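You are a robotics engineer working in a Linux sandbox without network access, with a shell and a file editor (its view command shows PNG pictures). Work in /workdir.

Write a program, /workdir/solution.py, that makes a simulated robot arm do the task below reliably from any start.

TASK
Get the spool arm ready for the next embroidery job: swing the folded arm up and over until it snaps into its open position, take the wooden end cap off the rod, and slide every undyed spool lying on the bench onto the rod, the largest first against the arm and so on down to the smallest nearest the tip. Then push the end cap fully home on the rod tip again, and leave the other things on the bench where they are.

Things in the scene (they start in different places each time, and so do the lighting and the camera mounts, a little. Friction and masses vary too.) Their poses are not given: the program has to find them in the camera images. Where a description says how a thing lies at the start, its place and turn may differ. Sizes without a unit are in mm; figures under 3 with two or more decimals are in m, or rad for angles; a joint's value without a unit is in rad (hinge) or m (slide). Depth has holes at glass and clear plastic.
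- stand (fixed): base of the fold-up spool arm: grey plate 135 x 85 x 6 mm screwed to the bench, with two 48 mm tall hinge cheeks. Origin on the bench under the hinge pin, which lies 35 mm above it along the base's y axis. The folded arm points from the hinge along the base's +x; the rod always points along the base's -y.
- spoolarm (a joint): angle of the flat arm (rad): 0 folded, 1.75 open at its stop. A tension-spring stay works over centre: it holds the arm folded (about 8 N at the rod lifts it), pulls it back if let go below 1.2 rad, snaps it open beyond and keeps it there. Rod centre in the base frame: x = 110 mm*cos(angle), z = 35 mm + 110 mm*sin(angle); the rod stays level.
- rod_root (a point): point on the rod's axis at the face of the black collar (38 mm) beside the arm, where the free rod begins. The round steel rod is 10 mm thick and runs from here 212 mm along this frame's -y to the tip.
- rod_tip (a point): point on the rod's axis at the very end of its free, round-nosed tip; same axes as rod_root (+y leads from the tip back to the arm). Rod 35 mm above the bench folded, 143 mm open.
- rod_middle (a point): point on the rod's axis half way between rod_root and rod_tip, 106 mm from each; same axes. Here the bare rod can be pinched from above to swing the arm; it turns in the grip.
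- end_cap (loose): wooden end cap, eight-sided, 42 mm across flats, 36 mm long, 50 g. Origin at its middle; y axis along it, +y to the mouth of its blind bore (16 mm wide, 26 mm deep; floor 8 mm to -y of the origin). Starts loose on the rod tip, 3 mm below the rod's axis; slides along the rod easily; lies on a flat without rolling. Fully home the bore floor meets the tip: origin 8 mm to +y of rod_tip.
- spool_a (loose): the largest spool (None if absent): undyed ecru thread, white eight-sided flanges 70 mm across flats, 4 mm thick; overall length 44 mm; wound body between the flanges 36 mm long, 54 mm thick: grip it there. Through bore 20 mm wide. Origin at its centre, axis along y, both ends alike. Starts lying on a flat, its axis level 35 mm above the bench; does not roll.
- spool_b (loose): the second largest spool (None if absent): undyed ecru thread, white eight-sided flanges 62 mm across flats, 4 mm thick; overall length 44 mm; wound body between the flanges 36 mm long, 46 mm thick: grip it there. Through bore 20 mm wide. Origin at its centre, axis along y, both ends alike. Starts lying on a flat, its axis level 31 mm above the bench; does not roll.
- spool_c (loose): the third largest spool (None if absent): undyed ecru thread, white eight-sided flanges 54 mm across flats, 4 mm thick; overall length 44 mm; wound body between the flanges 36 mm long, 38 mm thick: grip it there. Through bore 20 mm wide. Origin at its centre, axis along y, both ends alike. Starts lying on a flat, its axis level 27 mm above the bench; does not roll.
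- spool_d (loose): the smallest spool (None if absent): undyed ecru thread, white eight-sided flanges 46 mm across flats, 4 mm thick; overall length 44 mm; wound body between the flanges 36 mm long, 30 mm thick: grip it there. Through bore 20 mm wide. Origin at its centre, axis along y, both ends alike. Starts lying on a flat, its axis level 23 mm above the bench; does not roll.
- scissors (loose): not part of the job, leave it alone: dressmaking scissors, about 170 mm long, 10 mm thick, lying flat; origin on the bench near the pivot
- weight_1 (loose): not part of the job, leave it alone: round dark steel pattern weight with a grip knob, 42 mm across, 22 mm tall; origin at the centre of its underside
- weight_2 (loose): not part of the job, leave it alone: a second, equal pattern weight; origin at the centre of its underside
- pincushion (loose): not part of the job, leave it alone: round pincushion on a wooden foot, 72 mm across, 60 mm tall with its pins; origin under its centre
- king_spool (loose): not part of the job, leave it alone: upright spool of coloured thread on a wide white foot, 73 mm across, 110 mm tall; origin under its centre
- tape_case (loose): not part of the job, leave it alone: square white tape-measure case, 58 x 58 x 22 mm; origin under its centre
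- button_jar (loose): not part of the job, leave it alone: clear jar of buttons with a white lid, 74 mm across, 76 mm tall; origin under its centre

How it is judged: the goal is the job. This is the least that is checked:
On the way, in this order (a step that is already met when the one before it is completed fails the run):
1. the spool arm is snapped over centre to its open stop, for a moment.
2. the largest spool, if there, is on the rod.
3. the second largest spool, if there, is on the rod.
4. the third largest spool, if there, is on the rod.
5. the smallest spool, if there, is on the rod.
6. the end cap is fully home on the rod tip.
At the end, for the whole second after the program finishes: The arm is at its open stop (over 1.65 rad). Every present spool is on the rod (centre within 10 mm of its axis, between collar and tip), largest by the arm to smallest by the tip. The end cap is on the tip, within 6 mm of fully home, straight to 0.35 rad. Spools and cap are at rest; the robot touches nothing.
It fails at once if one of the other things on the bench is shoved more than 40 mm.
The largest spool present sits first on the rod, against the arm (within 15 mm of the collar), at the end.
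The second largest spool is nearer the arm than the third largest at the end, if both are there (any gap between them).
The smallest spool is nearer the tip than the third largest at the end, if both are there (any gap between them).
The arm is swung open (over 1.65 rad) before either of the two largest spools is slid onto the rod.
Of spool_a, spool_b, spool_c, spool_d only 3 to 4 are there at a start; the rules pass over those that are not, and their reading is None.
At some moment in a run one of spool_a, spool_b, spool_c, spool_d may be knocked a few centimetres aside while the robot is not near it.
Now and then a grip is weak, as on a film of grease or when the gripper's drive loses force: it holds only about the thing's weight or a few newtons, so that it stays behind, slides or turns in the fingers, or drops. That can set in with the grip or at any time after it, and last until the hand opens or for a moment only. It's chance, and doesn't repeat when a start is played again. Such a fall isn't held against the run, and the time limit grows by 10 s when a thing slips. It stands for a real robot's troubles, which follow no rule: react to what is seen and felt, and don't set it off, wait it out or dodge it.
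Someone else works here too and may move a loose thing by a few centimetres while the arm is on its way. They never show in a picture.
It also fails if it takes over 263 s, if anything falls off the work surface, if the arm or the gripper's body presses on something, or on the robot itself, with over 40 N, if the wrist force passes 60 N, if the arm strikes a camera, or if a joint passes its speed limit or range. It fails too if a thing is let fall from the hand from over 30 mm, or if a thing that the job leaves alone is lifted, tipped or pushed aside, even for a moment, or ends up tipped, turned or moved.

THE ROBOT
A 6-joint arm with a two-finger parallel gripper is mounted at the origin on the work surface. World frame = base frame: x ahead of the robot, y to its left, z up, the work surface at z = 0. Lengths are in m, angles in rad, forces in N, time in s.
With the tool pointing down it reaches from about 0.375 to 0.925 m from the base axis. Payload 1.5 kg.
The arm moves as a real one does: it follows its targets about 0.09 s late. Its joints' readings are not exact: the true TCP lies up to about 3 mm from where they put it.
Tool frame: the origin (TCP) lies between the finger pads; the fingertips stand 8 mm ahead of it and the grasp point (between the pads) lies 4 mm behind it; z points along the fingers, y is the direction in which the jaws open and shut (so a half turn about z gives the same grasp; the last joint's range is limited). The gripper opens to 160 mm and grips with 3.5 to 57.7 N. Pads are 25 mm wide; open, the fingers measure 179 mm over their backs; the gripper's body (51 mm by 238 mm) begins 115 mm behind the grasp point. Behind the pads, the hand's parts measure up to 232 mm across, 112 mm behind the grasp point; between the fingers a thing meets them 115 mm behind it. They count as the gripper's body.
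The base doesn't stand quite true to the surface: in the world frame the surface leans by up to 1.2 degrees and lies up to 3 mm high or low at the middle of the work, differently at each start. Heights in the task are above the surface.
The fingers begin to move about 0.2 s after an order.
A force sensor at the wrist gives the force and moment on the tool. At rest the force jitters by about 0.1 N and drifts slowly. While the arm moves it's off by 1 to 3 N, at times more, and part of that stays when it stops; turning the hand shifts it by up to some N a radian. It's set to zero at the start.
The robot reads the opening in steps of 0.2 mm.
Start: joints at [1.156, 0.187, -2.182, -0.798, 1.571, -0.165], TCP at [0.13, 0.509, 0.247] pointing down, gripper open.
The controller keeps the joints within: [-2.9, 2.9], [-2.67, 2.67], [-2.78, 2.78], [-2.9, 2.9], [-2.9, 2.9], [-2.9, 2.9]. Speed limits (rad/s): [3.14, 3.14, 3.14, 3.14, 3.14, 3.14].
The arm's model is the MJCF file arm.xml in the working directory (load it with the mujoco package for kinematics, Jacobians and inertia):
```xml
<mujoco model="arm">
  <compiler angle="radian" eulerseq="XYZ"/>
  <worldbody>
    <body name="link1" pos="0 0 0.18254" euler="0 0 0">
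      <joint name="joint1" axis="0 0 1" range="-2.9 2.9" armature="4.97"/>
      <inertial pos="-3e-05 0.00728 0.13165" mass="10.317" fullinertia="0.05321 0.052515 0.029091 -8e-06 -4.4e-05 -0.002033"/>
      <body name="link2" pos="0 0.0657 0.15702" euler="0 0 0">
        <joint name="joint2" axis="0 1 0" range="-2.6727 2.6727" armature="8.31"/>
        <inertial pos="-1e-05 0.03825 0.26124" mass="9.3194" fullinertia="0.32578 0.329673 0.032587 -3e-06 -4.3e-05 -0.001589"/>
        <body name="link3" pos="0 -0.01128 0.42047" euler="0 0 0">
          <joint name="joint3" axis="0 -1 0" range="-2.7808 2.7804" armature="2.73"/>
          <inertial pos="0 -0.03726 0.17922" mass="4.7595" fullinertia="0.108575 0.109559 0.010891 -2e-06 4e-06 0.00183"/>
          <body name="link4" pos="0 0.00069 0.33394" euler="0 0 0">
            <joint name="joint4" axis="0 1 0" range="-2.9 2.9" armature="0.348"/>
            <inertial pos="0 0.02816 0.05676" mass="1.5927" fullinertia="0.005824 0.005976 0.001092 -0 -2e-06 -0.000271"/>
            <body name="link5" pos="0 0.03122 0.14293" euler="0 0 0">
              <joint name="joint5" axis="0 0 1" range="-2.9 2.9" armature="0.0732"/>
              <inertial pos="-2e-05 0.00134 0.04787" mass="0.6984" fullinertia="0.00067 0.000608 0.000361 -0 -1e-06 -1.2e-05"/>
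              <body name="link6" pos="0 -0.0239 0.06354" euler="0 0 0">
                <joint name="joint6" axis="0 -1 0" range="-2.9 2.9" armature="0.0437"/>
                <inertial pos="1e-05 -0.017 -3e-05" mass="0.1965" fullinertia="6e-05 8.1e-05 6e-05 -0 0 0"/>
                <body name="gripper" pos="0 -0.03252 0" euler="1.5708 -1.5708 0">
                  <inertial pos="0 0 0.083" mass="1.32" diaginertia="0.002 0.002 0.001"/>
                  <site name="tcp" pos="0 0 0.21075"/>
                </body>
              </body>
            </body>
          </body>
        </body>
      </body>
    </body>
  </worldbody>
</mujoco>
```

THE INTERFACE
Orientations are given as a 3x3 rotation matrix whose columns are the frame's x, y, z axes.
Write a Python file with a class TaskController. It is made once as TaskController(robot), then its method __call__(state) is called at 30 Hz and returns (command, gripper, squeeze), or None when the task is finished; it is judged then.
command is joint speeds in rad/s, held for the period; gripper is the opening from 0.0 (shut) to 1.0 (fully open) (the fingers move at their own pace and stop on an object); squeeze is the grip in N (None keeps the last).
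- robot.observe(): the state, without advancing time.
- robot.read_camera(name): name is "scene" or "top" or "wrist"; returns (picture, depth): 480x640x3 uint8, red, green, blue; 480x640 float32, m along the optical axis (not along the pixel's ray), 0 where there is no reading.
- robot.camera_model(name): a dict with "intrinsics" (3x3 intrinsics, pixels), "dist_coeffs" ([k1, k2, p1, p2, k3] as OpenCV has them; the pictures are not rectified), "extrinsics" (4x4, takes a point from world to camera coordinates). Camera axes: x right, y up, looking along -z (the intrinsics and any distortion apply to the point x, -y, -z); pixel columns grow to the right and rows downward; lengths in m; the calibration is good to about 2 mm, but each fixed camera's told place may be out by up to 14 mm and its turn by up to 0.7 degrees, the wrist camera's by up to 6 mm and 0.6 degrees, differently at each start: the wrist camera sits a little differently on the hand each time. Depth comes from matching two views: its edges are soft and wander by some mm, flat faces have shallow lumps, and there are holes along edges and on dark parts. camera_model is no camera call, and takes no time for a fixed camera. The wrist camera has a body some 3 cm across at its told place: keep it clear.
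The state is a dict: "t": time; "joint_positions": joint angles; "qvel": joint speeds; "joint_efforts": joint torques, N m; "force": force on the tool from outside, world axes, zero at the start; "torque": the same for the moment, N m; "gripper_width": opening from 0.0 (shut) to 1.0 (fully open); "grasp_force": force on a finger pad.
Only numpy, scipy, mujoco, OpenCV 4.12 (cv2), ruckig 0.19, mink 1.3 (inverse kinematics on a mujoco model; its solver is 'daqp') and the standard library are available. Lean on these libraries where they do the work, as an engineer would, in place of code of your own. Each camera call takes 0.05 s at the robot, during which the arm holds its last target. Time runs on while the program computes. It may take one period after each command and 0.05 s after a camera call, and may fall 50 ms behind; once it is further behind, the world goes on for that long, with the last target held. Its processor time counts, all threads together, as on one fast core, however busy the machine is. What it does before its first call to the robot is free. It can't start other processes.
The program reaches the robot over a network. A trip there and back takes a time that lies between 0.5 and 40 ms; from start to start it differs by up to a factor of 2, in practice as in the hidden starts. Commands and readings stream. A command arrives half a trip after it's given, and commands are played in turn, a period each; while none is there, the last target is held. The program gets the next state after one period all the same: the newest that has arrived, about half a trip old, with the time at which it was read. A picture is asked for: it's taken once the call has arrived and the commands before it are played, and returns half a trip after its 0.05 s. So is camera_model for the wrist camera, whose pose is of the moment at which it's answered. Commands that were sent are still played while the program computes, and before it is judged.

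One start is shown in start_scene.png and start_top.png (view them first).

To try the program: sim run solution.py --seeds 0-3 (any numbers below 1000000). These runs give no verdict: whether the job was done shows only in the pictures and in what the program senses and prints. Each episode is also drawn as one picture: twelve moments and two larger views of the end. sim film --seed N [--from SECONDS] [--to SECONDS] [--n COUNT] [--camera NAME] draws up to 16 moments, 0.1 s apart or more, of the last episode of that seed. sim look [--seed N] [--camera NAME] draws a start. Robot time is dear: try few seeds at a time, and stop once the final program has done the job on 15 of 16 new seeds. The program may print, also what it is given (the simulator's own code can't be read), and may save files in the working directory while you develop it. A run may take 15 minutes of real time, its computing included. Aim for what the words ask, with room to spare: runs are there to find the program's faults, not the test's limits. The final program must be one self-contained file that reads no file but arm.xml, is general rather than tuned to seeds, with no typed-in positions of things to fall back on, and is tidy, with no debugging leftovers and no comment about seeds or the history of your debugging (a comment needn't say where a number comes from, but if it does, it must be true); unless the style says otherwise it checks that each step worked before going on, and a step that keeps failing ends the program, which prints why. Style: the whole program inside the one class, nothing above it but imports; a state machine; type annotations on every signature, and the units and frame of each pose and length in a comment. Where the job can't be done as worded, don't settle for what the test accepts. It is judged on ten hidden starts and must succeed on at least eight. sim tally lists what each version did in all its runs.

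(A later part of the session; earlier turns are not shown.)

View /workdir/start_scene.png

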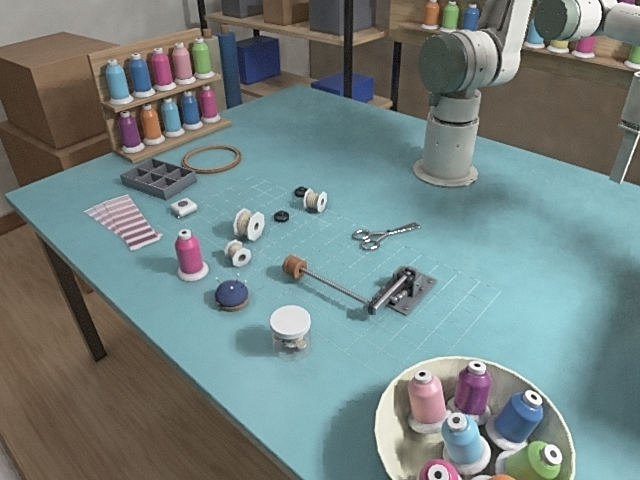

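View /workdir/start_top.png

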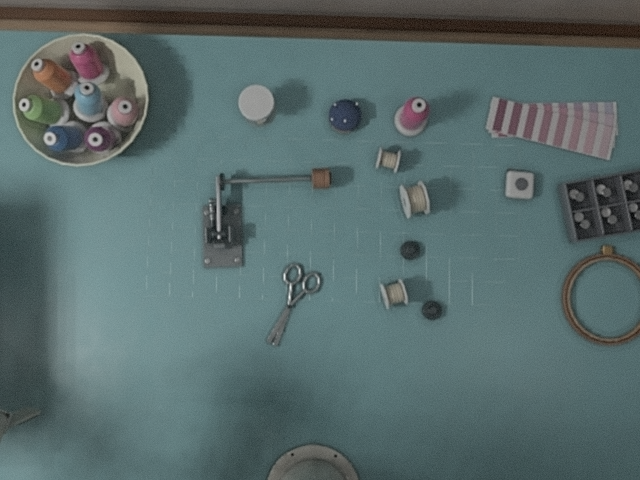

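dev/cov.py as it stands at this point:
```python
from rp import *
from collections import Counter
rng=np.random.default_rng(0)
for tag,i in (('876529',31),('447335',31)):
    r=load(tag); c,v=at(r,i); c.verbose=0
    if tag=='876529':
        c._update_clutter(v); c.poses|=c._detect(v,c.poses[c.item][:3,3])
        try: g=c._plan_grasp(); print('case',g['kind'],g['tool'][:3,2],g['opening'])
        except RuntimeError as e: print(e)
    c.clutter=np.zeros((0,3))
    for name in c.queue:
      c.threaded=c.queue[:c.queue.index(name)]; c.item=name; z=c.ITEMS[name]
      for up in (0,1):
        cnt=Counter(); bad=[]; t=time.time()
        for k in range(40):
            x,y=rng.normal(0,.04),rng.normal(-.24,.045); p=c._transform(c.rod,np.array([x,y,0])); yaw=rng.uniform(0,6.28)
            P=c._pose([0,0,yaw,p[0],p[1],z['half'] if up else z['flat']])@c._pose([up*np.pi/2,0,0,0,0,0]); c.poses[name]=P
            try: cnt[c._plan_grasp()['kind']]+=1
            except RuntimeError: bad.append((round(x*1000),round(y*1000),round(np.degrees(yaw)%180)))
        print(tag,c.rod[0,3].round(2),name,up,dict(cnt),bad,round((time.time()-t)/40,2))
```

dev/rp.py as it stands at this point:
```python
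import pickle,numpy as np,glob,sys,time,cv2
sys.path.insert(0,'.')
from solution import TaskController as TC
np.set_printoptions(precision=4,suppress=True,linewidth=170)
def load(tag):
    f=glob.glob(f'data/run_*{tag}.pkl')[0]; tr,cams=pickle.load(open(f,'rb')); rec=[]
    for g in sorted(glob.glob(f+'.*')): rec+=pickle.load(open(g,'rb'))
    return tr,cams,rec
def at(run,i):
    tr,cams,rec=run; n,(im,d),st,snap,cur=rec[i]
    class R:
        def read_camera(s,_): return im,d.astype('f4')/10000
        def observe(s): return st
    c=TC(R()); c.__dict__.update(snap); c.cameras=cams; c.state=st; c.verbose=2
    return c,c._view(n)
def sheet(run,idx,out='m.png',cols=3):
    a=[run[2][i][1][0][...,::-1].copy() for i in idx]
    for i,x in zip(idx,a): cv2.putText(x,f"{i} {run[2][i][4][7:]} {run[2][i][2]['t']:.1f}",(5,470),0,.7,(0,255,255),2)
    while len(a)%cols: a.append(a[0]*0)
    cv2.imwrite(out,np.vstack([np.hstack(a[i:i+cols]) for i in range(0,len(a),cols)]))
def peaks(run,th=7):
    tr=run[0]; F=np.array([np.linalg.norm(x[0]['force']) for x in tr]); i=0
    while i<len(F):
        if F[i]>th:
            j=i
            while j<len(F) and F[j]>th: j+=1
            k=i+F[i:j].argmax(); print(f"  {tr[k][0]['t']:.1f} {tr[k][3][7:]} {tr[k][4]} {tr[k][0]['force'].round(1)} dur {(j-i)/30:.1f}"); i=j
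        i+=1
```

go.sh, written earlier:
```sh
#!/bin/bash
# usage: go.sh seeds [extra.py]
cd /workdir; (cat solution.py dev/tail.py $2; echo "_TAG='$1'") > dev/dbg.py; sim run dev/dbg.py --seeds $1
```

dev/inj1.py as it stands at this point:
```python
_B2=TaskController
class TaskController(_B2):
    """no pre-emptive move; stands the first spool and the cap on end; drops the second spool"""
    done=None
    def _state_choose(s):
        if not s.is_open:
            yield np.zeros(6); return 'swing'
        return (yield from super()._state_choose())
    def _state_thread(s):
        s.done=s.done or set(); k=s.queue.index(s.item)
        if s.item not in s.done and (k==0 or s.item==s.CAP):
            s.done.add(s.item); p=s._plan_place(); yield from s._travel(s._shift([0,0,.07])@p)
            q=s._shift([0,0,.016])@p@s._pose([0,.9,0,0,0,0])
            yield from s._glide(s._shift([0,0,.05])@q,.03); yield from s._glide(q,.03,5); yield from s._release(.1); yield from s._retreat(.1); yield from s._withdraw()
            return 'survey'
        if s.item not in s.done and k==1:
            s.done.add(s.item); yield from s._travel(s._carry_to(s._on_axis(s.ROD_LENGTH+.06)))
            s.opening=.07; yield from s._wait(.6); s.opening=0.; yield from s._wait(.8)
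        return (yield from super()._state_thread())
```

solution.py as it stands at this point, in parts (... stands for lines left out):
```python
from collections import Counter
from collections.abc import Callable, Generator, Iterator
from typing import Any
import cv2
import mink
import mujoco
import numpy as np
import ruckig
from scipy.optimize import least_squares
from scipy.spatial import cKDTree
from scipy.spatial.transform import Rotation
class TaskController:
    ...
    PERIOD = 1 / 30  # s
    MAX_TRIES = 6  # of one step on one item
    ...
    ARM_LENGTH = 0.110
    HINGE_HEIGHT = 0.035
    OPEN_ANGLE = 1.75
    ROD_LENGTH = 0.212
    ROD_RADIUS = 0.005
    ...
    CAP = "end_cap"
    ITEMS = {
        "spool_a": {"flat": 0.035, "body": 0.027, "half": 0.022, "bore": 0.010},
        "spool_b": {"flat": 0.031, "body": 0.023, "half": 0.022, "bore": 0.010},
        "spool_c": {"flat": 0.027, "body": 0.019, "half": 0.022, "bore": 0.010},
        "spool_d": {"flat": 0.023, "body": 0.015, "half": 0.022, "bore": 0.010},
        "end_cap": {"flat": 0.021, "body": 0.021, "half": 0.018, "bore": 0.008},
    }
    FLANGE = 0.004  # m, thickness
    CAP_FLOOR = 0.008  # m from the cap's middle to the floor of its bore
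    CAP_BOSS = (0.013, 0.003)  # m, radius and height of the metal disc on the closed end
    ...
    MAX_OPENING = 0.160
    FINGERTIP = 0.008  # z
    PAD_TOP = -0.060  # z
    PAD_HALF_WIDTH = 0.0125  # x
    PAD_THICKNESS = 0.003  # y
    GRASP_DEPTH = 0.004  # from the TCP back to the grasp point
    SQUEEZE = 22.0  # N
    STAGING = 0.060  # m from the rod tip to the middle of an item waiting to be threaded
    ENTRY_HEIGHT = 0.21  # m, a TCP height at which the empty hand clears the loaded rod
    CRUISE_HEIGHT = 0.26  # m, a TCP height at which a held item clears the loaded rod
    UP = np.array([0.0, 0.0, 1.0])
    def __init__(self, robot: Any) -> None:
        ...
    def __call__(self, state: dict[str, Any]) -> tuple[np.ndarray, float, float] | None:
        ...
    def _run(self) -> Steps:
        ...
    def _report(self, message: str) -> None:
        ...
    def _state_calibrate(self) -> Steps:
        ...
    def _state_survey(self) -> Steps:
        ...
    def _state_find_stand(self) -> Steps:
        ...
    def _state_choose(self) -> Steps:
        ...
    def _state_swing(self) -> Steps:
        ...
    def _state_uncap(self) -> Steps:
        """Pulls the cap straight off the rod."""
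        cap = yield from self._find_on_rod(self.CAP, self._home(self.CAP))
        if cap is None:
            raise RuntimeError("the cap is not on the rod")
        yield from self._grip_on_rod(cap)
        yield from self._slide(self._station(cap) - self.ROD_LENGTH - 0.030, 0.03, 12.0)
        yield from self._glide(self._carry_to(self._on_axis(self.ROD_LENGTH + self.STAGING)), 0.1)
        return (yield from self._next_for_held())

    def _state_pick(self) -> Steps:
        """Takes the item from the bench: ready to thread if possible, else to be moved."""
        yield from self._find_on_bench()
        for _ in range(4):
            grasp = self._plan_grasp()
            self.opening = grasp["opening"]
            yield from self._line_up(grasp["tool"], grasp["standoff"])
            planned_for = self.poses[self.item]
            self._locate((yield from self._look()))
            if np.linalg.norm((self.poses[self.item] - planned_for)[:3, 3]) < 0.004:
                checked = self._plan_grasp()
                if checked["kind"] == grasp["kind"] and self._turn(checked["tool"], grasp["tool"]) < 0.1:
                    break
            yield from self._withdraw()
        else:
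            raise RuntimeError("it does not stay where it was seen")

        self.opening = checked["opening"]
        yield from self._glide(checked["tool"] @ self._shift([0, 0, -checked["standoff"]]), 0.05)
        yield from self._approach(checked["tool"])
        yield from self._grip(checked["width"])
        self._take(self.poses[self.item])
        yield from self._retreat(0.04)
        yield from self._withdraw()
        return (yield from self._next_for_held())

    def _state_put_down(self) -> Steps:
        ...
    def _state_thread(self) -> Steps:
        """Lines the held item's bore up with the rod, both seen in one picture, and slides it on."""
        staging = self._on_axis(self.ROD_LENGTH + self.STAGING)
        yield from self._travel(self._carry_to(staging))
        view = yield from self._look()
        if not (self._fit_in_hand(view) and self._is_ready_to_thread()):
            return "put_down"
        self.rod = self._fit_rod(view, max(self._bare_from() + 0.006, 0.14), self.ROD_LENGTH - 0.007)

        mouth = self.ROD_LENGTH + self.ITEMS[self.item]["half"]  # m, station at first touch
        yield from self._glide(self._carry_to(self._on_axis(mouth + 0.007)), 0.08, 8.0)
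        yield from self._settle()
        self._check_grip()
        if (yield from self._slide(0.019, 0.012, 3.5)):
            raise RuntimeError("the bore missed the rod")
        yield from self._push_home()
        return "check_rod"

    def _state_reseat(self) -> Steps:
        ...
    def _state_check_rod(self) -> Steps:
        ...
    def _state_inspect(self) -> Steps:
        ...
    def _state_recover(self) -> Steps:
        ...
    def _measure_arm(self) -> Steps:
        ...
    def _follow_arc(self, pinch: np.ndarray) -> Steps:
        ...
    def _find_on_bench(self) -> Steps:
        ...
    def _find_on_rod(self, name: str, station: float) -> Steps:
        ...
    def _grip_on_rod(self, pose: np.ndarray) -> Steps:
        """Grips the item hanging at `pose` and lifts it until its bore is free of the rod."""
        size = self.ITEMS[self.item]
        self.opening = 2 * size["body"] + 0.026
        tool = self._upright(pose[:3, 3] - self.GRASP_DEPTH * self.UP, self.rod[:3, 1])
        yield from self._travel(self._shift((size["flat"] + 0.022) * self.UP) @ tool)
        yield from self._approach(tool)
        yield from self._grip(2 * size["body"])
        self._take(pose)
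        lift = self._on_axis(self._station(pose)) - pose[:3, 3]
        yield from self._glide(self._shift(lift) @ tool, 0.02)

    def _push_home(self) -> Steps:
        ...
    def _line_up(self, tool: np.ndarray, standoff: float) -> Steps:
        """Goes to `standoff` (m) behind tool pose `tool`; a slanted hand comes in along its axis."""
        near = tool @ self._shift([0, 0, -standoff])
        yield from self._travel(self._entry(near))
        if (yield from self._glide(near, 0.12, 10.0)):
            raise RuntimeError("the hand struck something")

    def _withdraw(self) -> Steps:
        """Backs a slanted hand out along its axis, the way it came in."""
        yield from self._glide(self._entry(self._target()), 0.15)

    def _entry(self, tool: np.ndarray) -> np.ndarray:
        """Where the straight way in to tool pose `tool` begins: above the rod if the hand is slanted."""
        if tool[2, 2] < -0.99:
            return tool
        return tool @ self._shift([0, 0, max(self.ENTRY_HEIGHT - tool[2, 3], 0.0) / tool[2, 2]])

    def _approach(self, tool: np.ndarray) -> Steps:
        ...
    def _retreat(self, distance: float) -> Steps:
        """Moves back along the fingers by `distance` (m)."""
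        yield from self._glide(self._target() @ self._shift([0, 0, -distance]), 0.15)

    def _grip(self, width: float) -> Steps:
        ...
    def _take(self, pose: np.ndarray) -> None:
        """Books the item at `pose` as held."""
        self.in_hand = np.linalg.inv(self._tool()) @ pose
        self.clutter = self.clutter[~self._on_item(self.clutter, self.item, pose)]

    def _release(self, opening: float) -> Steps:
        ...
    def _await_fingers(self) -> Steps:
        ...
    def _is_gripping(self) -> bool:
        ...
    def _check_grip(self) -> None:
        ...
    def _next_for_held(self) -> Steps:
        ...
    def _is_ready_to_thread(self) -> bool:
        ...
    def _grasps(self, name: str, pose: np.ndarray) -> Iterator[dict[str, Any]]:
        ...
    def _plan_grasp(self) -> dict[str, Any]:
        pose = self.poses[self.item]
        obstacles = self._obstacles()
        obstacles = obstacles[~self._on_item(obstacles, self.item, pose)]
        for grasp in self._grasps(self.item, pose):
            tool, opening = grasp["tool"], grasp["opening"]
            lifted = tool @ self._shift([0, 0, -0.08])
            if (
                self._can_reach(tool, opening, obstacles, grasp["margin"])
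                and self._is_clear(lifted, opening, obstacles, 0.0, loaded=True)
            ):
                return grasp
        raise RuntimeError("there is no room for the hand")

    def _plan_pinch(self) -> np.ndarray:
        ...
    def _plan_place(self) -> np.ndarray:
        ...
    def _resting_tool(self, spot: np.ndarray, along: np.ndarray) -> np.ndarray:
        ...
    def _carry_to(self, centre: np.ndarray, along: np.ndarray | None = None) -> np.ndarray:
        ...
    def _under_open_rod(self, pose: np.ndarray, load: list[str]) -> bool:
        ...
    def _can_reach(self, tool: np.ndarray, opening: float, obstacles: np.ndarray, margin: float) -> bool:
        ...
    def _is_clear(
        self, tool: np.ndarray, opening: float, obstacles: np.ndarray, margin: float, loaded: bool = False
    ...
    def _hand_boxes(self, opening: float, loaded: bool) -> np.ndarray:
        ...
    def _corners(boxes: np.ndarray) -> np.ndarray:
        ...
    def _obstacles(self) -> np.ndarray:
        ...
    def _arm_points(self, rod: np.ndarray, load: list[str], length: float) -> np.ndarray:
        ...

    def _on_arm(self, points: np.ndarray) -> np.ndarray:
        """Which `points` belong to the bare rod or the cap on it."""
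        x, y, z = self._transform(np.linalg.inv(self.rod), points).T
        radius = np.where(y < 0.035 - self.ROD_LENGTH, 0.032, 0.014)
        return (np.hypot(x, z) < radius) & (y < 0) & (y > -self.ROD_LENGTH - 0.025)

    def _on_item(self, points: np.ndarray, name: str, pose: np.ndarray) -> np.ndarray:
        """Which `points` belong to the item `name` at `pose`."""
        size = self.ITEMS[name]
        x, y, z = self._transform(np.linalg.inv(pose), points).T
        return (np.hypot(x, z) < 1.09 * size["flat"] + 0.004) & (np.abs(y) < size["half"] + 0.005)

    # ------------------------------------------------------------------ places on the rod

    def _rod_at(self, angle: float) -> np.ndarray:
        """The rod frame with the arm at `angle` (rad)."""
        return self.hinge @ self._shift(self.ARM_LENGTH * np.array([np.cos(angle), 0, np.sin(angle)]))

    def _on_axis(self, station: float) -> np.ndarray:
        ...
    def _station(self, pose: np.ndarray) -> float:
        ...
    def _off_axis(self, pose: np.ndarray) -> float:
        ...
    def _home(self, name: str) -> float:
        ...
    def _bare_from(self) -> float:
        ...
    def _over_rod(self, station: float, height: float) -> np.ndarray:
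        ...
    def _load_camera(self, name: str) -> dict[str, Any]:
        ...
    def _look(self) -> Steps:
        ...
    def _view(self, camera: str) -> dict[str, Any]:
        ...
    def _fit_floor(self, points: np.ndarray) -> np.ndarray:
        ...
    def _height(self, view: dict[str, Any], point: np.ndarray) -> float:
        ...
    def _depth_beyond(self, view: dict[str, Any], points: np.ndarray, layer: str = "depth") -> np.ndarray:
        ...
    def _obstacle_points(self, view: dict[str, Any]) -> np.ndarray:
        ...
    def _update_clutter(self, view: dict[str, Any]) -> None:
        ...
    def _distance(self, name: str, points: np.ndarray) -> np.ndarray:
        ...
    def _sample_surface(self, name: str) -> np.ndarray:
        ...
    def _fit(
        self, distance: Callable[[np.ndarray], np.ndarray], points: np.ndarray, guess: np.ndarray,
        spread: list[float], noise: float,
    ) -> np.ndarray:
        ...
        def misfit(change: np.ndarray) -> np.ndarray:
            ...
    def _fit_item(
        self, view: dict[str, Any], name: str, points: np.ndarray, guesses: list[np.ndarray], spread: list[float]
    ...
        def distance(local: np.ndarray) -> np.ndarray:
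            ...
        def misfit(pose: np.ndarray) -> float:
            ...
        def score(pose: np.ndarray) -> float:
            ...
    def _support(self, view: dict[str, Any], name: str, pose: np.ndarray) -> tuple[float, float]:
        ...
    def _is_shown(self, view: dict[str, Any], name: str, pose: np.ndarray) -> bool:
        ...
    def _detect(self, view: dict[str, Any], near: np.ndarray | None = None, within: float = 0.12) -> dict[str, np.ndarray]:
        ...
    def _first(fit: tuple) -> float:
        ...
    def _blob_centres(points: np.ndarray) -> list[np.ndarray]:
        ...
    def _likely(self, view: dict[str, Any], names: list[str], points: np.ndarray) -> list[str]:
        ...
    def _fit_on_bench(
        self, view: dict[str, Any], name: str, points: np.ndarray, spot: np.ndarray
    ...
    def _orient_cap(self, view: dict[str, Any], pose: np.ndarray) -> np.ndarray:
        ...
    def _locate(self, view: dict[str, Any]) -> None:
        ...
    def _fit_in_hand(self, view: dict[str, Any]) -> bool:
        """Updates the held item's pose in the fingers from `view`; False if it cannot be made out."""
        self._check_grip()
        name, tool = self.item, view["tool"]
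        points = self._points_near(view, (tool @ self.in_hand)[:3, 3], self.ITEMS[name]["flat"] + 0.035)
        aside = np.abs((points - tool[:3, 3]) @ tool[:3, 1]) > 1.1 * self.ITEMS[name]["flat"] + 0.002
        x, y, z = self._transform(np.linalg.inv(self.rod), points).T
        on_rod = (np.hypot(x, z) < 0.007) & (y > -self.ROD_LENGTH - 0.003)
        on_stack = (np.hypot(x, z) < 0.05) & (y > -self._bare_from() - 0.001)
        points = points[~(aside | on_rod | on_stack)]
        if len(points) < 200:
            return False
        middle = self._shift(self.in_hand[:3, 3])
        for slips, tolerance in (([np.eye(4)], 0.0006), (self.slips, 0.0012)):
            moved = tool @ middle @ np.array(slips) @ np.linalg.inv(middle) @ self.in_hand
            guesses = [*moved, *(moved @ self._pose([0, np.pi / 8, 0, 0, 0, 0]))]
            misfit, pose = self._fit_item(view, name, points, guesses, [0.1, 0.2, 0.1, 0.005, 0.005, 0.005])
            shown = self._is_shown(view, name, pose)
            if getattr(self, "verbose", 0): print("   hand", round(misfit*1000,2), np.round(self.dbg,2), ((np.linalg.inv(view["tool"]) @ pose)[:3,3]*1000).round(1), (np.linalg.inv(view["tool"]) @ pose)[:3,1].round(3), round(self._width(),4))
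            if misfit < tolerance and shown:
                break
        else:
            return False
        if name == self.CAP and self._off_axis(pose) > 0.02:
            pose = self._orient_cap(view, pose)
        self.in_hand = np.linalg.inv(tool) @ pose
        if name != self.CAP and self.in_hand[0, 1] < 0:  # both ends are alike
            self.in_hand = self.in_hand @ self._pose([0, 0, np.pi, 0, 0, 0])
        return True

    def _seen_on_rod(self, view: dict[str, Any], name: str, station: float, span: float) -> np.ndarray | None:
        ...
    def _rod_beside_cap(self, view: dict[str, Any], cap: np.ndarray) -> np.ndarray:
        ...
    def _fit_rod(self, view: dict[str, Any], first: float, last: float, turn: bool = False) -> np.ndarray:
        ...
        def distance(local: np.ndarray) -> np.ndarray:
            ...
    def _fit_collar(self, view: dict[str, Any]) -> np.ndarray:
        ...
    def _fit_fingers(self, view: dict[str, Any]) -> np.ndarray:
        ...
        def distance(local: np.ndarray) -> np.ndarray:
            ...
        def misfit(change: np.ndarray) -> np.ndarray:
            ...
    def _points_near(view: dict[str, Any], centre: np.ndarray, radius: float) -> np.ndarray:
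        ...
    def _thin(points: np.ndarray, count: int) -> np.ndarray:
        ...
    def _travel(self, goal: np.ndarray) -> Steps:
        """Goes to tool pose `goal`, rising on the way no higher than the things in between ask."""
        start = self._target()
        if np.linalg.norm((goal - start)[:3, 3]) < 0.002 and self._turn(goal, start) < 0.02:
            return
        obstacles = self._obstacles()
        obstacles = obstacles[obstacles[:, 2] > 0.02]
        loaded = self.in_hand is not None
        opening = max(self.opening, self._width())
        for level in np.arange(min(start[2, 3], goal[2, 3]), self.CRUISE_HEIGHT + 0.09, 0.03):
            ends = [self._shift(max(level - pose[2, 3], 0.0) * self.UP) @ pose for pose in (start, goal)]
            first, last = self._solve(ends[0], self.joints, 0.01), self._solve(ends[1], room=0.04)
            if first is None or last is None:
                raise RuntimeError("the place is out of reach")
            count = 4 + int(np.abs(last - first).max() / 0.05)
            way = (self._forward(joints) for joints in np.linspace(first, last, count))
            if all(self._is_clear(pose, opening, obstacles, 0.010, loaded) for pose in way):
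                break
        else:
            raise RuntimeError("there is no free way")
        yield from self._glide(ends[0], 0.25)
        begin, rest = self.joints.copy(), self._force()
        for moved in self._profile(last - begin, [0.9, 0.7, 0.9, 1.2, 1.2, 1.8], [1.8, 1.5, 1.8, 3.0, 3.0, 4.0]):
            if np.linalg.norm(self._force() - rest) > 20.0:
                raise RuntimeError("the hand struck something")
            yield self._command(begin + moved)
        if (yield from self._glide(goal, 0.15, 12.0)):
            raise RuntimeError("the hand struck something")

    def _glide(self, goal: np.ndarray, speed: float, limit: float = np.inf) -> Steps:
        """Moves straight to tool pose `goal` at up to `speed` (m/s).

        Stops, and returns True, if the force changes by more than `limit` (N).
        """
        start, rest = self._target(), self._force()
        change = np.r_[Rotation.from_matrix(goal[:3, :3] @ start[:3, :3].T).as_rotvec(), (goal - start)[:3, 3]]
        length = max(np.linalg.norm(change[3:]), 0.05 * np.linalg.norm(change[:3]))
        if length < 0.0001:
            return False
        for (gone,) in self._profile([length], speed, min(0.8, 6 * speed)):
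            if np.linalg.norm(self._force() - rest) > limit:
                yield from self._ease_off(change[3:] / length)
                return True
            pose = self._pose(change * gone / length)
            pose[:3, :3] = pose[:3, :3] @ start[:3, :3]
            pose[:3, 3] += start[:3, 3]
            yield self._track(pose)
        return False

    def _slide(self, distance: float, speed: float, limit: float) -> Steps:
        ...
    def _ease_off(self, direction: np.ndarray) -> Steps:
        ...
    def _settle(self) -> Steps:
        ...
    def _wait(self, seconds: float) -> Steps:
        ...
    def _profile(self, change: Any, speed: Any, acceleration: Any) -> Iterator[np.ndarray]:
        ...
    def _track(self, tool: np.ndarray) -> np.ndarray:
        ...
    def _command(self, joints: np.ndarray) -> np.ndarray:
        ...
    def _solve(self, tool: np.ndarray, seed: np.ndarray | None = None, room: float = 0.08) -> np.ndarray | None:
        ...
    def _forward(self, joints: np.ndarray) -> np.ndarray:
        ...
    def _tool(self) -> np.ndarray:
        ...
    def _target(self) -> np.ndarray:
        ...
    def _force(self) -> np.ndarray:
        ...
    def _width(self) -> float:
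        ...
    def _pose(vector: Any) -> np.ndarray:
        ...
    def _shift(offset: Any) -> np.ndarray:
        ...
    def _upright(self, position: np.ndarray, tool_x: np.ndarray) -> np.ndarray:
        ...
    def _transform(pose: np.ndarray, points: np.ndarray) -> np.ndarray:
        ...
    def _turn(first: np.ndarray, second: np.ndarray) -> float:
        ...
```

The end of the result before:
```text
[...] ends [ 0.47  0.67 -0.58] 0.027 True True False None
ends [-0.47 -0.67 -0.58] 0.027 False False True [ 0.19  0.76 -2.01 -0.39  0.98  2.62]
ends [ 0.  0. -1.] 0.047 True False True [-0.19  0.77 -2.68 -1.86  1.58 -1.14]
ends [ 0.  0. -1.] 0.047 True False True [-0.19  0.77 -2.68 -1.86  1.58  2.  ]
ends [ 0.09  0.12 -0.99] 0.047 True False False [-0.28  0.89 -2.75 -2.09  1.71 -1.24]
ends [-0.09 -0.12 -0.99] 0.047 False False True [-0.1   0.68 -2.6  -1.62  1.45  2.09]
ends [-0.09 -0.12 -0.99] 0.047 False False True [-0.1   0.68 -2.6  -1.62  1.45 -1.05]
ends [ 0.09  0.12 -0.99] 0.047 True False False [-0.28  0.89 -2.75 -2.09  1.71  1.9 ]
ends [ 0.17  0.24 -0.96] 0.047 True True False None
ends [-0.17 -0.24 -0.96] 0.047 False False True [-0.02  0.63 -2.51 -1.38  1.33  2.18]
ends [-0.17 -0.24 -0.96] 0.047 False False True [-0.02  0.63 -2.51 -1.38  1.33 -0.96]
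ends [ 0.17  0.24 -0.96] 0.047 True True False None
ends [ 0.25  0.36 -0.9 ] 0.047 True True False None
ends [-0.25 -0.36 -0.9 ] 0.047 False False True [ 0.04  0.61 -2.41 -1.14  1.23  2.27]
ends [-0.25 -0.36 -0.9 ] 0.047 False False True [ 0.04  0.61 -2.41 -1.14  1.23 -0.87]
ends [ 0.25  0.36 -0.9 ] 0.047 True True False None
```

```bash
cd /workdir; python - <<'E'
s=open('solution.py').read()
def rep(a,b,n=1):
    global s
    assert s.count(a)>=1,a
    s=s.replace(a,b)
def between(a,b,new):
    global s
    i=s.index(a); j=s.index(b,i); s=s[:i]+new+s[j:]
between("        obstacles = obstacles[~self._on_item(obstacles",'        raise RuntimeError("there is no room for the hand','''        obstacles = obstacles[np.linalg.norm(obstacles - pose[:3, 3], axis=1) < 0.40]
        obstacles = obstacles[~self._on_item(obstacles, self.item, pose)]
        for grasp in self._grasps(self.item, pose):
            if self._can_reach(grasp["tool"], grasp["opening"], obstacles, grasp["margin"]):
                way_out = (self._shift(-out * grasp["tool"][:3, 2]) @ pose for out in np.arange(0.02, 0.22, 0.01))
                if all(self._on_item(obstacles, self.item, lifted).sum() < 3 for lifted in way_out):
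                    return grasp
''')
between('    def _on_item(','    # ------------------------------------------------------------------ places on','''    def _on_item(self, points: np.ndarray, name: str, pose: np.ndarray) -> np.ndarray:
        """Which `points` lie in the item `name` at `pose`, or within a few mm of it."""
        size = self.ITEMS[name]
        local = self._transform(np.linalg.inv(pose), points)
        in_core = (np.hypot(local[:, 0], local[:, 2]) < size["body"]) & (np.abs(local[:, 1]) < size["half"] + 0.005)
        return in_core | (self._distance(name, local) < 0.005)

''')
rep("if tool[2, 2] < -0.99:","if tool[2, 2] < -0.995:")
rep('''        yield from self._glide(self._target() @ self._shift([0, 0, -distance]), 0.15)''','''        yield from self._move(self._target() @ self._shift([0, 0, -distance]), 0.15)''')
rep('''        if (yield from self._glide(near, 0.12, 10.0)):
            raise RuntimeError("the hand struck something")
''','''        yield from self._move(near, 0.12)
''')
rep("yield from self._glide(self._entry(self._target()), 0.15)","yield from self._move(self._entry(self._target()), 0.15)")
rep("yield from self._glide(ends[0], 0.25)","yield from self._move(ends[0], 0.20)")
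rep('''        if (yield from self._glide(goal, 0.15, 12.0)):
            raise RuntimeError("the hand struck something")
''','''        yield from self._move(goal, 0.15)

    def _move(self, goal: np.ndarray, speed: float) -> Steps:
        """Moves straight to tool pose `goal` at up to `speed` (m/s) through what should be free space."""
        if (yield from self._glide(goal, speed, 12.0)):
            raise RuntimeError("the hand struck something")
''')
rep("yield from self._glide(self._carry_to(self._on_axis(self.ROD_LENGTH + self.STAGING)), 0.1)","yield from self._move(self._carry_to(self._on_axis(self.ROD_LENGTH + self.STAGING)), 0.1)")
rep('yield from self._glide(checked["tool"] @','yield from self._move(checked["tool"] @')
rep("yield from self._glide(self._carry_to(self._on_axis(mouth + 0.007)), 0.08, 8.0)","yield from self._move(self._carry_to(self._on_axis(mouth + 0.007)), 0.08)")
rep("yield from self._glide(self._shift(lift) @ tool, 0.02)","yield from self._move(self._shift(lift) @ tool, 0.02)")
rep("def _glide(self, goal: np.ndarray, speed: float, limit: float = np.inf)","def _glide(self, goal: np.ndarray, speed: float, limit: float)")
rep("self.clutter = self.clutter[~self._on_item(self.clutter, self.item, pose)]","self.clutter = self.clutter[~self._on_item(self.clutter, self.item, pose)]")
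open('solution.py','w').write(s)
t=open('dev/inj1.py').read()
t=t.replace("p=s._plan_place(); yield","p=s._plan_place(); k2=-1 if s._solve(s._entry(p@s._pose([0,-.9,0,0,0,0]))) is not None else 1; yield").replace("s._pose([0,.9,0,0,0,0])\n","s._pose([0,.9*k2,0,0,0,0])\n")
open('dev/inj1.py','w').write(t)
E
OMP_NUM_THREADS=1 python dev/cov.py; rm data/run_5-6_306221* data/run_5-6_960754*;  time dev/go.sh 5-6 dev/inj1.py > log2.txt; grep -v -e collar -e '] choose' -e ' rod \[' -e onrod -e orient -e cand log2.txt
```

```text
case ends [ 0.  0. -1.] 0.054
876529 0.46 spool_a 0 {'body': 29, 'ends': 8} [(-13, -174, 44), (-29, -212, 41), (-30, -176, 24)] 0.04
876529 0.46 spool_a 1 {'standing': 40} [] 0.02
876529 0.46 spool_c 0 {'body': 30, 'ends': 10} [] 0.02
876529 0.46 spool_c 1 {'standing': 40} [] 0.02
876529 0.46 spool_d 0 {'body': 25, 'ends': 10} [(6, -177, 21), (22, -161, 40), (18, -208, 27), (-13, -158, 24), (19, -178, 29)] 0.02
876529 0.46 spool_d 1 {'standing': 40} [] 0.02
876529 0.46 end_cap 0 {'body': 16, 'ends': 22} [(-94, -195, 57), (-42, -129, 129)] 0.02
876529 0.46 end_cap 1 {'standing': 40} [] 0.02
447335 0.51 spool_a 0 {'body': 38, 'ends': 2} [] 0.01
447335 0.51 spool_a 1 {'standing': 40} [] 0.01
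447335 0.51 spool_b 0 {'body': 33, 'ends': 7} [] 0.01
447335 0.51 spool_b 1 {'standing': 39} [(-85, -164, 159)] 0.02
447335 0.51 spool_c 0 {'body': 29, 'ends': 11} [] 0.02
447335 0.51 spool_c 1 {'standing': 39} [(-23, -123, 80)] 0.02
447335 0.51 spool_d 0 {'body': 21, 'ends': 18} [(-33, -181, 177)] 0.02
447335 0.51 spool_d 1 {'standing': 39} [(-100, -163, 66)] 0.02
447335 0.51 end_cap 0 {'ends': 24, 'body': 15} [(-35, -171, 22)] 0.02
447335 0.51 end_cap 1 {'standing': 39} [(-87, -150, 67)] 0.02
seed 5: ran (39.78 s, 2.4 s of it while the program computed)
  peaks (forces smoothed over 0.04 s; joint_speed as a share of its limit): {'wrist_N': 16.14, 'joint_speed': 0.32}
  printed:
    [0.0] calibrate end_cap pic#0
       fingers [ 0.23  0.15 -0.26] [-3.9 -1.3 -3.3] 0.613964255247565
    [0.6] survey end_cap pic#2
    [0.9] find_stand end_cap pic#3
    4.5 s: to go on the rod: spool_a, spool_b, spool_c, spool_d, end_cap
    [5.0] swing end_cap pic#5
    16.5 s: arm open at 1.75 rad
    [16.6] uncap end_cap pic#7
       hand 0.35 [0.45 0.  ] [-0.4 -0.2 -3.7] [ 1.    -0.003 -0.005] 0.0445
    [24.1] put_down end_cap pic#9
       hand 0.37 [0.44 0.  ] [-0.5 -0.2 -3.6] [ 1.    -0.002 -0.005] 0.0445
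       track end_cap 0.42 [0.42 0.  ] [ 0.6405 -0.0938  0.0216] [0.09 1.   0.01]
    30.8 s: end_cap laid down
    [30.9] pick spool_a pic#11
       track spool_a 0.42 [0.38 0.  ] [ 0.6048 -0.224   0.0362] [-0.2  -0.98 -0.  ]
       hand 0.38 [0.35 0.  ] [-0.1 -0.2 -3.8] [-1.     0.004 -0.002] 0.0539
    [37.7] thread spool_a pic#14
    Traceback (most recent call last):
      File "/workdir/dev/dbg.py", line 1406, in __call__
        try: r=super().__call__(st)
               ~~~~~~~~~~~~~~~~^^^^
      File "/workdir/dev/dbg.py", line 111, in __call__
        speeds = next(self.machine, None)
      File "/workdir/dev/dbg.py", line 142, in _run
        name = yield from states[name]()
               ^^^^^^^^^^^^^^^^^^^^^^^^^
      File "/workdir/dev/dbg.py", line 1403, in g
        s.cur=n; print(f"[{s.state['t']:.1f}] {n[7:]} {s.item} pic#{len(s.rec)}"); return (yield from f())
                                                                                           ^^^^^^^^^^^^^^
      File "/workdir/dev/dbg.py", line 1428, in _state_thread
        yield from s._glide(s._shift([0,0,.05])@q,.03); yield from s._glide(q,.03,5); yield from s._release(.1); yield from s._retreat(.1); yield from s._withdraw()
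                   ~~~~~~~~^^^^^^^^^^^^^^^^^^^^^^^^^^^
    TypeError: TaskController._glide() missing 1 required positional argument: 'limit'
    
    saved data/run_5-6_982415.pkl
seed 6: ran (39.71 s, 1.83 s of it while the program computed)
  peaks (forces smoothed over 0.04 s; joint_speed as a share of its limit): {'wrist_N': 10.89, 'joint_speed': 0.34}; upsets: ['spool_a knocked at 19.1 s']
  printed:
    [0.0] calibrate end_cap pic#0
       fingers [0.11 0.38 0.13] [-0.1 -1.5  3.6] 0.8406910665534035
    [0.5] survey end_cap pic#2
    [0.8] find_stand end_cap pic#3
    4.2 s: to go on the rod: spool_a, spool_c, spool_d, end_cap
    [4.6] swing end_cap pic#5
    16.2 s: arm open at 1.75 rad
    [16.2] uncap end_cap pic#7
       hand 0.36 [0.44 0.  ] [-0.4 -0.4 -3.5] [ 1.     0.004 -0.005] 0.044
    [23.8] put_down end_cap pic#9
       hand 0.37 [0.44 0.  ] [-0.3 -0.4 -3.5] [ 1.     0.002 -0.009] 0.044
       track end_cap 0.4 [0.4 0. ] [ 0.5933 -0.113   0.0216] [ 0.05  1.   -0.  ]
    30.6 s: end_cap laid down
    [30.7] pick spool_a pic#11
       track spool_a 0.39 [0.39 0.  ] [ 0.4432 -0.2891  0.0355] [-0.02 -1.   -0.  ]
       hand 0.37 [0.36 0.  ] [-0.1 -0.3 -3.7] [-1.     0.007 -0.001] 0.0539
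    [37.8] thread spool_a pic#14
    Traceback (most recent call last):
      File "/workdir/dev/dbg.py", line 1406, in __call__
        try: r=super().__call__(st)
               ~~~~~~~~~~~~~~~~^^^^
      File "/workdir/dev/dbg.py", line 111, in __call__
        speeds = next(self.machine, None)
      File "/workdir/dev/dbg.py", line 142, in _run
        name = yield from states[name]()
               ^^^^^^^^^^^^^^^^^^^^^^^^^
      File "/workdir/dev/dbg.py", line 1403, in g
        s.cur=n; print(f"[{s.state['t']:.1f}] {n[7:]} {s.item} pic#{len(s.rec)}"); return (yield from f())
                                                                                           ^^^^^^^^^^^^^^
      File "/workdir/dev/dbg.py", line 1428, in _state_thread
        yield from s._glide(s._shift([0,0,.05])@q,.03); yield from s._glide(q,.03,5); yield from s._release(.1); yield from s._retreat(.1); yield from s._withdraw()
                   ~~~~~~~~^^^^^^^^^^^^^^^^^^^^^^^^^^^
    TypeError: TaskController._glide() missing 1 required positional argument: 'limit'
    
    saved data/run_5-6_687507.pkl
seed 5 drawn, picture: /workdir/pics/film_25_5.png
seed 6 drawn, picture: /workdir/pics/film_25_6.png
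2 run

real	1m43.926s
user	0m0.064s
sys	0m0.018s
```

```bash
cd /workdir; python - <<'E'
import sys; sys.path.insert(0,'dev')
from rp import *
peaks(load('982415'),10)
s=open('solution.py').read()
def rep(a,b,n=1):
    global s
    assert s.count(a)>=1,a
    s=s.replace(a,b)
rep('''        self.in_hand = np.linalg.inv(tool) @ pose
        if name != self.CAP and self.in_hand[0, 1] < 0:  # both ends are alike
            self.in_hand = self.in_hand @ self._pose([0, 0, np.pi, 0, 0, 0])
        return True
''','''        self._book_in_hand(np.linalg.inv(tool) @ pose)
        return True

    def _book_in_hand(self, pose: np.ndarray) -> None:
        """Notes the held item's `pose` (tool frame); a spool's end towards the camera counts as +y."""
        is_reversed = self.item != self.CAP and pose[0, 1] < 0
        self.in_hand = pose @ self._pose([0, 0, np.pi * is_reversed, 0, 0, 0])
''')
rep("self.in_hand = np.linalg.inv(self._tool()) @ pose\n","self._book_in_hand(np.linalg.inv(self._tool()) @ pose)\n")
open('solution.py','w').write(s)
E
sed -i 's/s._glide(s._shift(\[0,0,.05\])@q,.03)/s._move(s._shift([0,0,.05])@q,.03)/' dev/inj1.py; rm data/run_5-6_982415* data/run_5-6_687507*;  time dev/go.sh 5-6 dev/inj1.py > log2.txt; grep -v -e collar -e '] choose' -e ' rod \[' -e onrod -e orient -e cand log2.txt
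```

```text
  9.2 swing end_cap [ 6.2 -0.2 -8.2] dur 0.1
  9.5 swing end_cap [  5.6  -0.6 -10. ] dur 0.6
  9.9 swing end_cap [ 5.1 -0.6 -9.7] dur 0.0
  10.2 swing end_cap [ 5.1 -1.2 -8.9] dur 0.0
  14.4 swing end_cap [ -0.3   3.4 -15.7] dur 0.6
seed 5: stopped at 283.01 s: out of time (283.01 s, 10.45 s of it while the program computed)
  peaks (forces smoothed over 0.04 s; joint_speed as a share of its limit): {'wrist_N': 11.29, 'joint_speed': 0.57}; upsets: ['spool_d knocked at 54.2 s']
  printed:
    [0.0] calibrate end_cap pic#0
       fingers [ 0.25  0.26 -0.24] [-4.1 -1.2 -3.5] 0.6353467914322783
    [0.4] survey end_cap pic#2
    [0.7] find_stand end_cap pic#3
    4.1 s: to go on the rod: spool_a, spool_b, spool_c, spool_d, end_cap
    [4.5] swing end_cap pic#5
    15.9 s: arm open at 1.75 rad
    [16.0] uncap end_cap pic#7
       hand 0.39 [0.42 0.  ] [-0.6 -0.2 -3.7] [ 1.     0.003 -0.009] 0.044
    [23.5] put_down end_cap pic#9
       hand 0.36 [0.44 0.  ] [-0.7 -0.3 -3.7] [ 1.     0.006 -0.004] 0.044
       track end_cap 0.41 [0.4 0. ] [ 0.6388 -0.0943  0.0221] [0.08 1.   0.01]
    30.3 s: end_cap laid down
    [30.4] pick spool_a pic#11
       track spool_a 0.41 [0.36 0.  ] [ 0.6048 -0.2237  0.0367] [-0.2  -0.98 -0.  ]
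       hand 0.37 [0.38 0.  ] [-0.1 -0.3 -3.8] [ 1.    -0.002  0.001] 0.0539
    [37.1] thread spool_a pic#14
    [44.9] survey spool_a pic#14
    [49.6] pick spool_a pic#16
       track spool_a 0.47 [0.32 0.  ] [ 0.5107 -0.3086  0.0241] [-0.01 -0.    1.  ]
       hand 0.51 [0.28 0.  ] [-9.6 -0.2  9.5] [ 0.704 -0.003 -0.711] 0.0727
    [62.6] put_down spool_a pic#19
       hand 0.46 [0.27 0.  ] [-7.8 -0.3 10.9] [ 0.63   0.01  -0.776] 0.0727
       track spool_a 0.5 [0.3 0. ] [ 0.3069 -0.3173  0.0355] [-0.09 -1.    0.  ]
    73.4 s: spool_a laid down
    [73.4] pick spool_a pic#21
       track spool_a 0.41 [0.38 0.  ] [ 0.3063 -0.3163  0.0358] [0.09 1.   0.01]
       hand 0.36 [0.39 0.  ] [-0.4 -0.3 -3.8] [ 1.    -0.005  0.001] 0.0539
    [82.2] thread spool_a pic#24
       hand 0.36 [0.38 0.  ] [-0.4 -0.4 -3.9] [ 1.    -0.002  0.002] 0.0539
       felt True -0.7
    [94.8] check_rod spool_a pic#25
    95.7 s: spool_a is home
    [95.7] pick spool_b pic#26
       track spool_b 0.4 [0.38 0.  ] [ 0.4538 -0.1386  0.0314] [-0.39  0.92 -0.  ]
       hand 0.37 [0.34 0.  ] [-0.3 -0.3 -3.9] [ 1.    -0.004  0.001] 0.0459
    [103.1] thread spool_b pic#29
    105.8 s: step thread for spool_b failed: it slipped out of the fingers
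    [105.8] recover spool_b pic#30
    [107.6] check_rod spool_b pic#30
    [109.0] survey spool_b pic#31
    [111.9] pick spool_b pic#32
       track spool_b 0.39 [0.4 0. ] [ 0.4613 -0.0587  0.0309] [-0.17 -0.99 -0.  ]
    121.3 s: step pick for spool_b failed: it slipped out of the fingers
    [121.3] recover spool_b pic#35
    [123.1] survey spool_b pic#35
    [127.1] pick spool_b pic#36
       track spool_b 0.42 [0.38 0.  ] [ 0.4631 -0.059   0.0309] [0.17 0.99 0.  ]
       hand 1.0 [0.34 0.  ] [-0.3 -0.3 -3.8] [1.    0.004 0.002] 0.0459
       hand 1.0 [0.34 0.  ] [-0.3 -0.3 -3.8] [1.    0.004 0.002] 0.0459
    [136.5] thread spool_b pic#39
       hand 0.37 [0.34 0.  ] [-0.3 -0.2 -4. ] [ 1.    -0.001  0.005] 0.0459
       felt True -0.6
    [149.2] check_rod spool_b pic#40
    150.0 s: spool_b is home
    [150.0] pick spool_c pic#41
       track spool_c 0.41 [0.4 0. ] [0.488  0.004  0.0271] [0.06 1.   0.  ]
       hand 0.39 [0.35 0.  ] [-0.3 -0.2  0.1] [ 1.    -0.001  0.005] 0.0398
    [160.7] thread spool_c pic#44
       hand 0.35 [0.33 0.  ] [-0.1 -0.2  3. ] [1.    0.007 0.002] 0.0384
       felt True -0.6
    [172.5] check_rod spool_c pic#45
    173.3 s: spool_c is home
    [173.3] pick spool_d pic#46
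       track spool_d 0.46 [0.31 0.  ] [ 0.7269 -0.0271  0.0239] [0.22 0.98 0.  ]
       hand 1.65 [0.3 0. ] [-0.1 -0.1 -0.3] [-0.002 -1.    -0.001] 0.0438
       hand 1.65 [0.32 0.  ] [-0.1 -0.1 -0.3] [-0.002 -1.    -0.001] 0.0438
    [180.9] put_down spool_d pic#49
       hand 0.47 [0.31 0.  ] [-0.1 -0.2 -0.4] [-0.004 -1.    -0.001] 0.0438
       track spool_d 0.47 [0.23 0.  ] [0.6781 0.026  0.0236] [-0.08 -1.    0.  ]
    188.5 s: spool_d laid down
    [188.6] pick spool_d pic#51
       track spool_d 0.39 [0.39 0.  ] [0.6769 0.0271 0.0233] [0.09 1.   0.  ]
       hand 0.38 [0.34 0.  ] [-0.4 -0.3 -4.1] [ 1.    -0.     0.003] 0.0299
    [195.5] thread spool_d pic#54
       hand 0.39 [0.33 0.  ] [-0.4 -0.3 -4.1] [1.    0.001 0.003] 0.0299
       felt True -0.4
    [207.3] check_rod spool_d pic#55
    208.2 s: spool_d is home
    [208.2] pick end_cap pic#56
       track end_cap 0.39 [0.41 0.  ] [ 0.6386 -0.0944  0.0217] [0.09 1.   0.01]
       hand 0.34 [0.4 0. ] [-0.1 -0.3 -4.3] [ 1.    -0.    -0.004] 0.0418
    [215.0] thread end_cap pic#59
    [222.8] survey end_cap pic#59
    [224.9] pick end_cap pic#60
       track end_cap 1.35 [0.19 0.07] [ 0.6359 -0.0735  0.0202] [ 0.45 -0.89  0.03]
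    233.8 s: step pick for end_cap failed: it is not where it was last seen
    [233.8] recover end_cap pic#64
    [235.7] survey end_cap pic#64
    [239.0] pick end_cap pic#65
       track end_cap 1.28 [0.2  0.07] [ 0.6339 -0.0712  0.0198] [-0.35  0.94 -0.01]
    245.0 s: step pick for end_cap failed: it is not where it was last seen
    [245.0] recover end_cap pic#67
    [246.9] survey end_cap pic#67
    [250.3] pick end_cap pic#68
       track end_cap 0.54 [0.43 0.  ] [ 0.6349 -0.0724  0.0203] [ 0. -0. -1.]
       hand 0.57 [0.39 0.  ] [-7.9 -0.1  7.8] [-0.71  -0.     0.705] 0.0416
    [264.2] put_down end_cap pic#72
       hand 0.55 [0.39 0.  ] [-7.7 -0.2  7.7] [-0.704  0.005  0.71 ] 0.0416
       track end_cap 0.53 [0.41 0.  ] [ 0.6478 -0.2142  0.0229] [ 0.08  1.   -0.02]
    276.0 s: end_cap laid down
    [276.0] pick end_cap pic#74
       track end_cap 0.38 [0.41 0.  ] [ 0.6471 -0.2122  0.0225] [0.08 1.   0.01]
seed 6: ran (164.38 s, 10.38 s of it while the program computed)
  peaks (forces smoothed over 0.04 s; joint_speed as a share of its limit): {'wrist_N': 10.67, 'joint_speed': 0.54}; upsets: ['spool_a knocked at 19.1 s']
  printed:
    [0.0] calibrate end_cap pic#0
       fingers [0.08 0.34 0.12] [-0.  -1.6  3.7] 0.8723352275025855
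    [0.4] survey end_cap pic#2
    [0.7] find_stand end_cap pic#3
    3.9 s: to go on the rod: spool_a, spool_c, spool_d, end_cap
    [4.3] swing end_cap pic#5
    15.9 s: arm open at 1.76 rad
    [15.9] uncap end_cap pic#7
       hand 0.37 [0.44 0.  ] [-0.2 -0.3 -3.5] [ 1.    -0.002 -0.014] 0.0442
    [23.5] put_down end_cap pic#9
       hand 0.37 [0.43 0.  ] [-0.2 -0.3 -3.5] [ 1.    -0.003 -0.01 ] 0.0442
       track end_cap 0.4 [0.4 0. ] [ 0.594  -0.1126  0.0214] [0.06 1.   0.  ]
    30.2 s: end_cap laid down
    [30.2] pick spool_a pic#11
       track spool_a 0.37 [0.43 0.  ] [ 0.4436 -0.2896  0.0354] [ 0.02  1.   -0.  ]
       hand 0.35 [0.39 0.  ] [ 0.2 -0.3 -3.5] [ 1.    -0.     0.002] 0.0539
    [37.4] thread spool_a pic#14
    [44.9] survey spool_a pic#14
    [49.0] pick spool_a pic#16
       track spool_a 0.46 [0.32 0.  ] [ 0.4437 -0.3329  0.0227] [-0.01  0.    1.  ]
       hand 0.5 [0.28 0.  ] [-9.6 -0.2  9.8] [ 0.701 -0.003 -0.713] 0.0701
    [62.4] put_down spool_a pic#19
       hand 0.46 [0.28 0.  ] [-9.2 -0.3 10. ] [ 0.691  0.    -0.723] 0.0701
       track spool_a 0.47 [0.31 0.  ] [ 0.2704 -0.3219  0.0346] [-0.05 -1.    0.  ]
    73.7 s: spool_a laid down
    [73.7] pick spool_a pic#21
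       track spool_a 0.39 [0.41 0.  ] [ 0.2694 -0.3212  0.0342] [0.04 1.   0.  ]
       hand 0.34 [0.39 0.  ] [-0.1 -0.3 -3.6] [ 1.    -0.001  0.002] 0.0539
    [82.2] thread spool_a pic#24
       hand 0.34 [0.39 0.  ] [-0.1 -0.3 -3.6] [ 1.    -0.004  0.001] 0.0539
       felt True -1.1
    [94.5] check_rod spool_a pic#25
    95.4 s: spool_a is home
    [95.4] pick spool_c pic#26
       track spool_c 0.4 [0.41 0.  ] [ 0.5556 -0.3006  0.0279] [-0.25 -0.97  0.  ]
       hand 0.41 [0.35 0.  ] [-0.2 -0.3 -3.9] [ 1.    -0.006  0.003] 0.038
    [102.7] thread spool_c pic#29
    105.7 s: step thread for spool_c failed: it slipped out of the fingers
    [105.7] recover spool_c pic#30
    [107.5] check_rod spool_c pic#30
    [108.9] survey spool_c pic#31
    [111.9] pick spool_c pic#33
    117.6 s: step pick for spool_c failed: it is not where it was last seen
    [117.6] recover spool_c pic#36
    [119.4] survey spool_c pic#36
    [123.5] pick spool_c pic#38
    129.2 s: step pick for spool_c failed: it is not where it was last seen
    [129.2] recover spool_c pic#41
    [131.0] survey spool_c pic#41
    [135.1] pick spool_c pic#43
    140.8 s: step pick for spool_c failed: it is not where it was last seen
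    [140.8] recover spool_c pic#46
    [142.7] survey spool_c pic#46
    [146.5] pick spool_c pic#48
    149.0 s: step pick for spool_c failed: there is no room for the hand
    [149.0] recover spool_c pic#49
    [151.1] survey spool_c pic#49
    [154.7] pick spool_c pic#51
    157.2 s: step pick for spool_c failed: there is no room for the hand
    [157.2] recover spool_c pic#52
    [159.3] survey spool_c pic#52
    162.8 s: giving up on step pick for spool_c: there is no room for the hand
    saved data/run_5-6_794651.pkl
seed 5 drawn, picture: /workdir/pics/film_27_5.png
seed 6 drawn, picture: /workdir/pics/film_27_6.png
2 run

real	11m51.374s
user	0m0.066s
sys	0m0.010s
```

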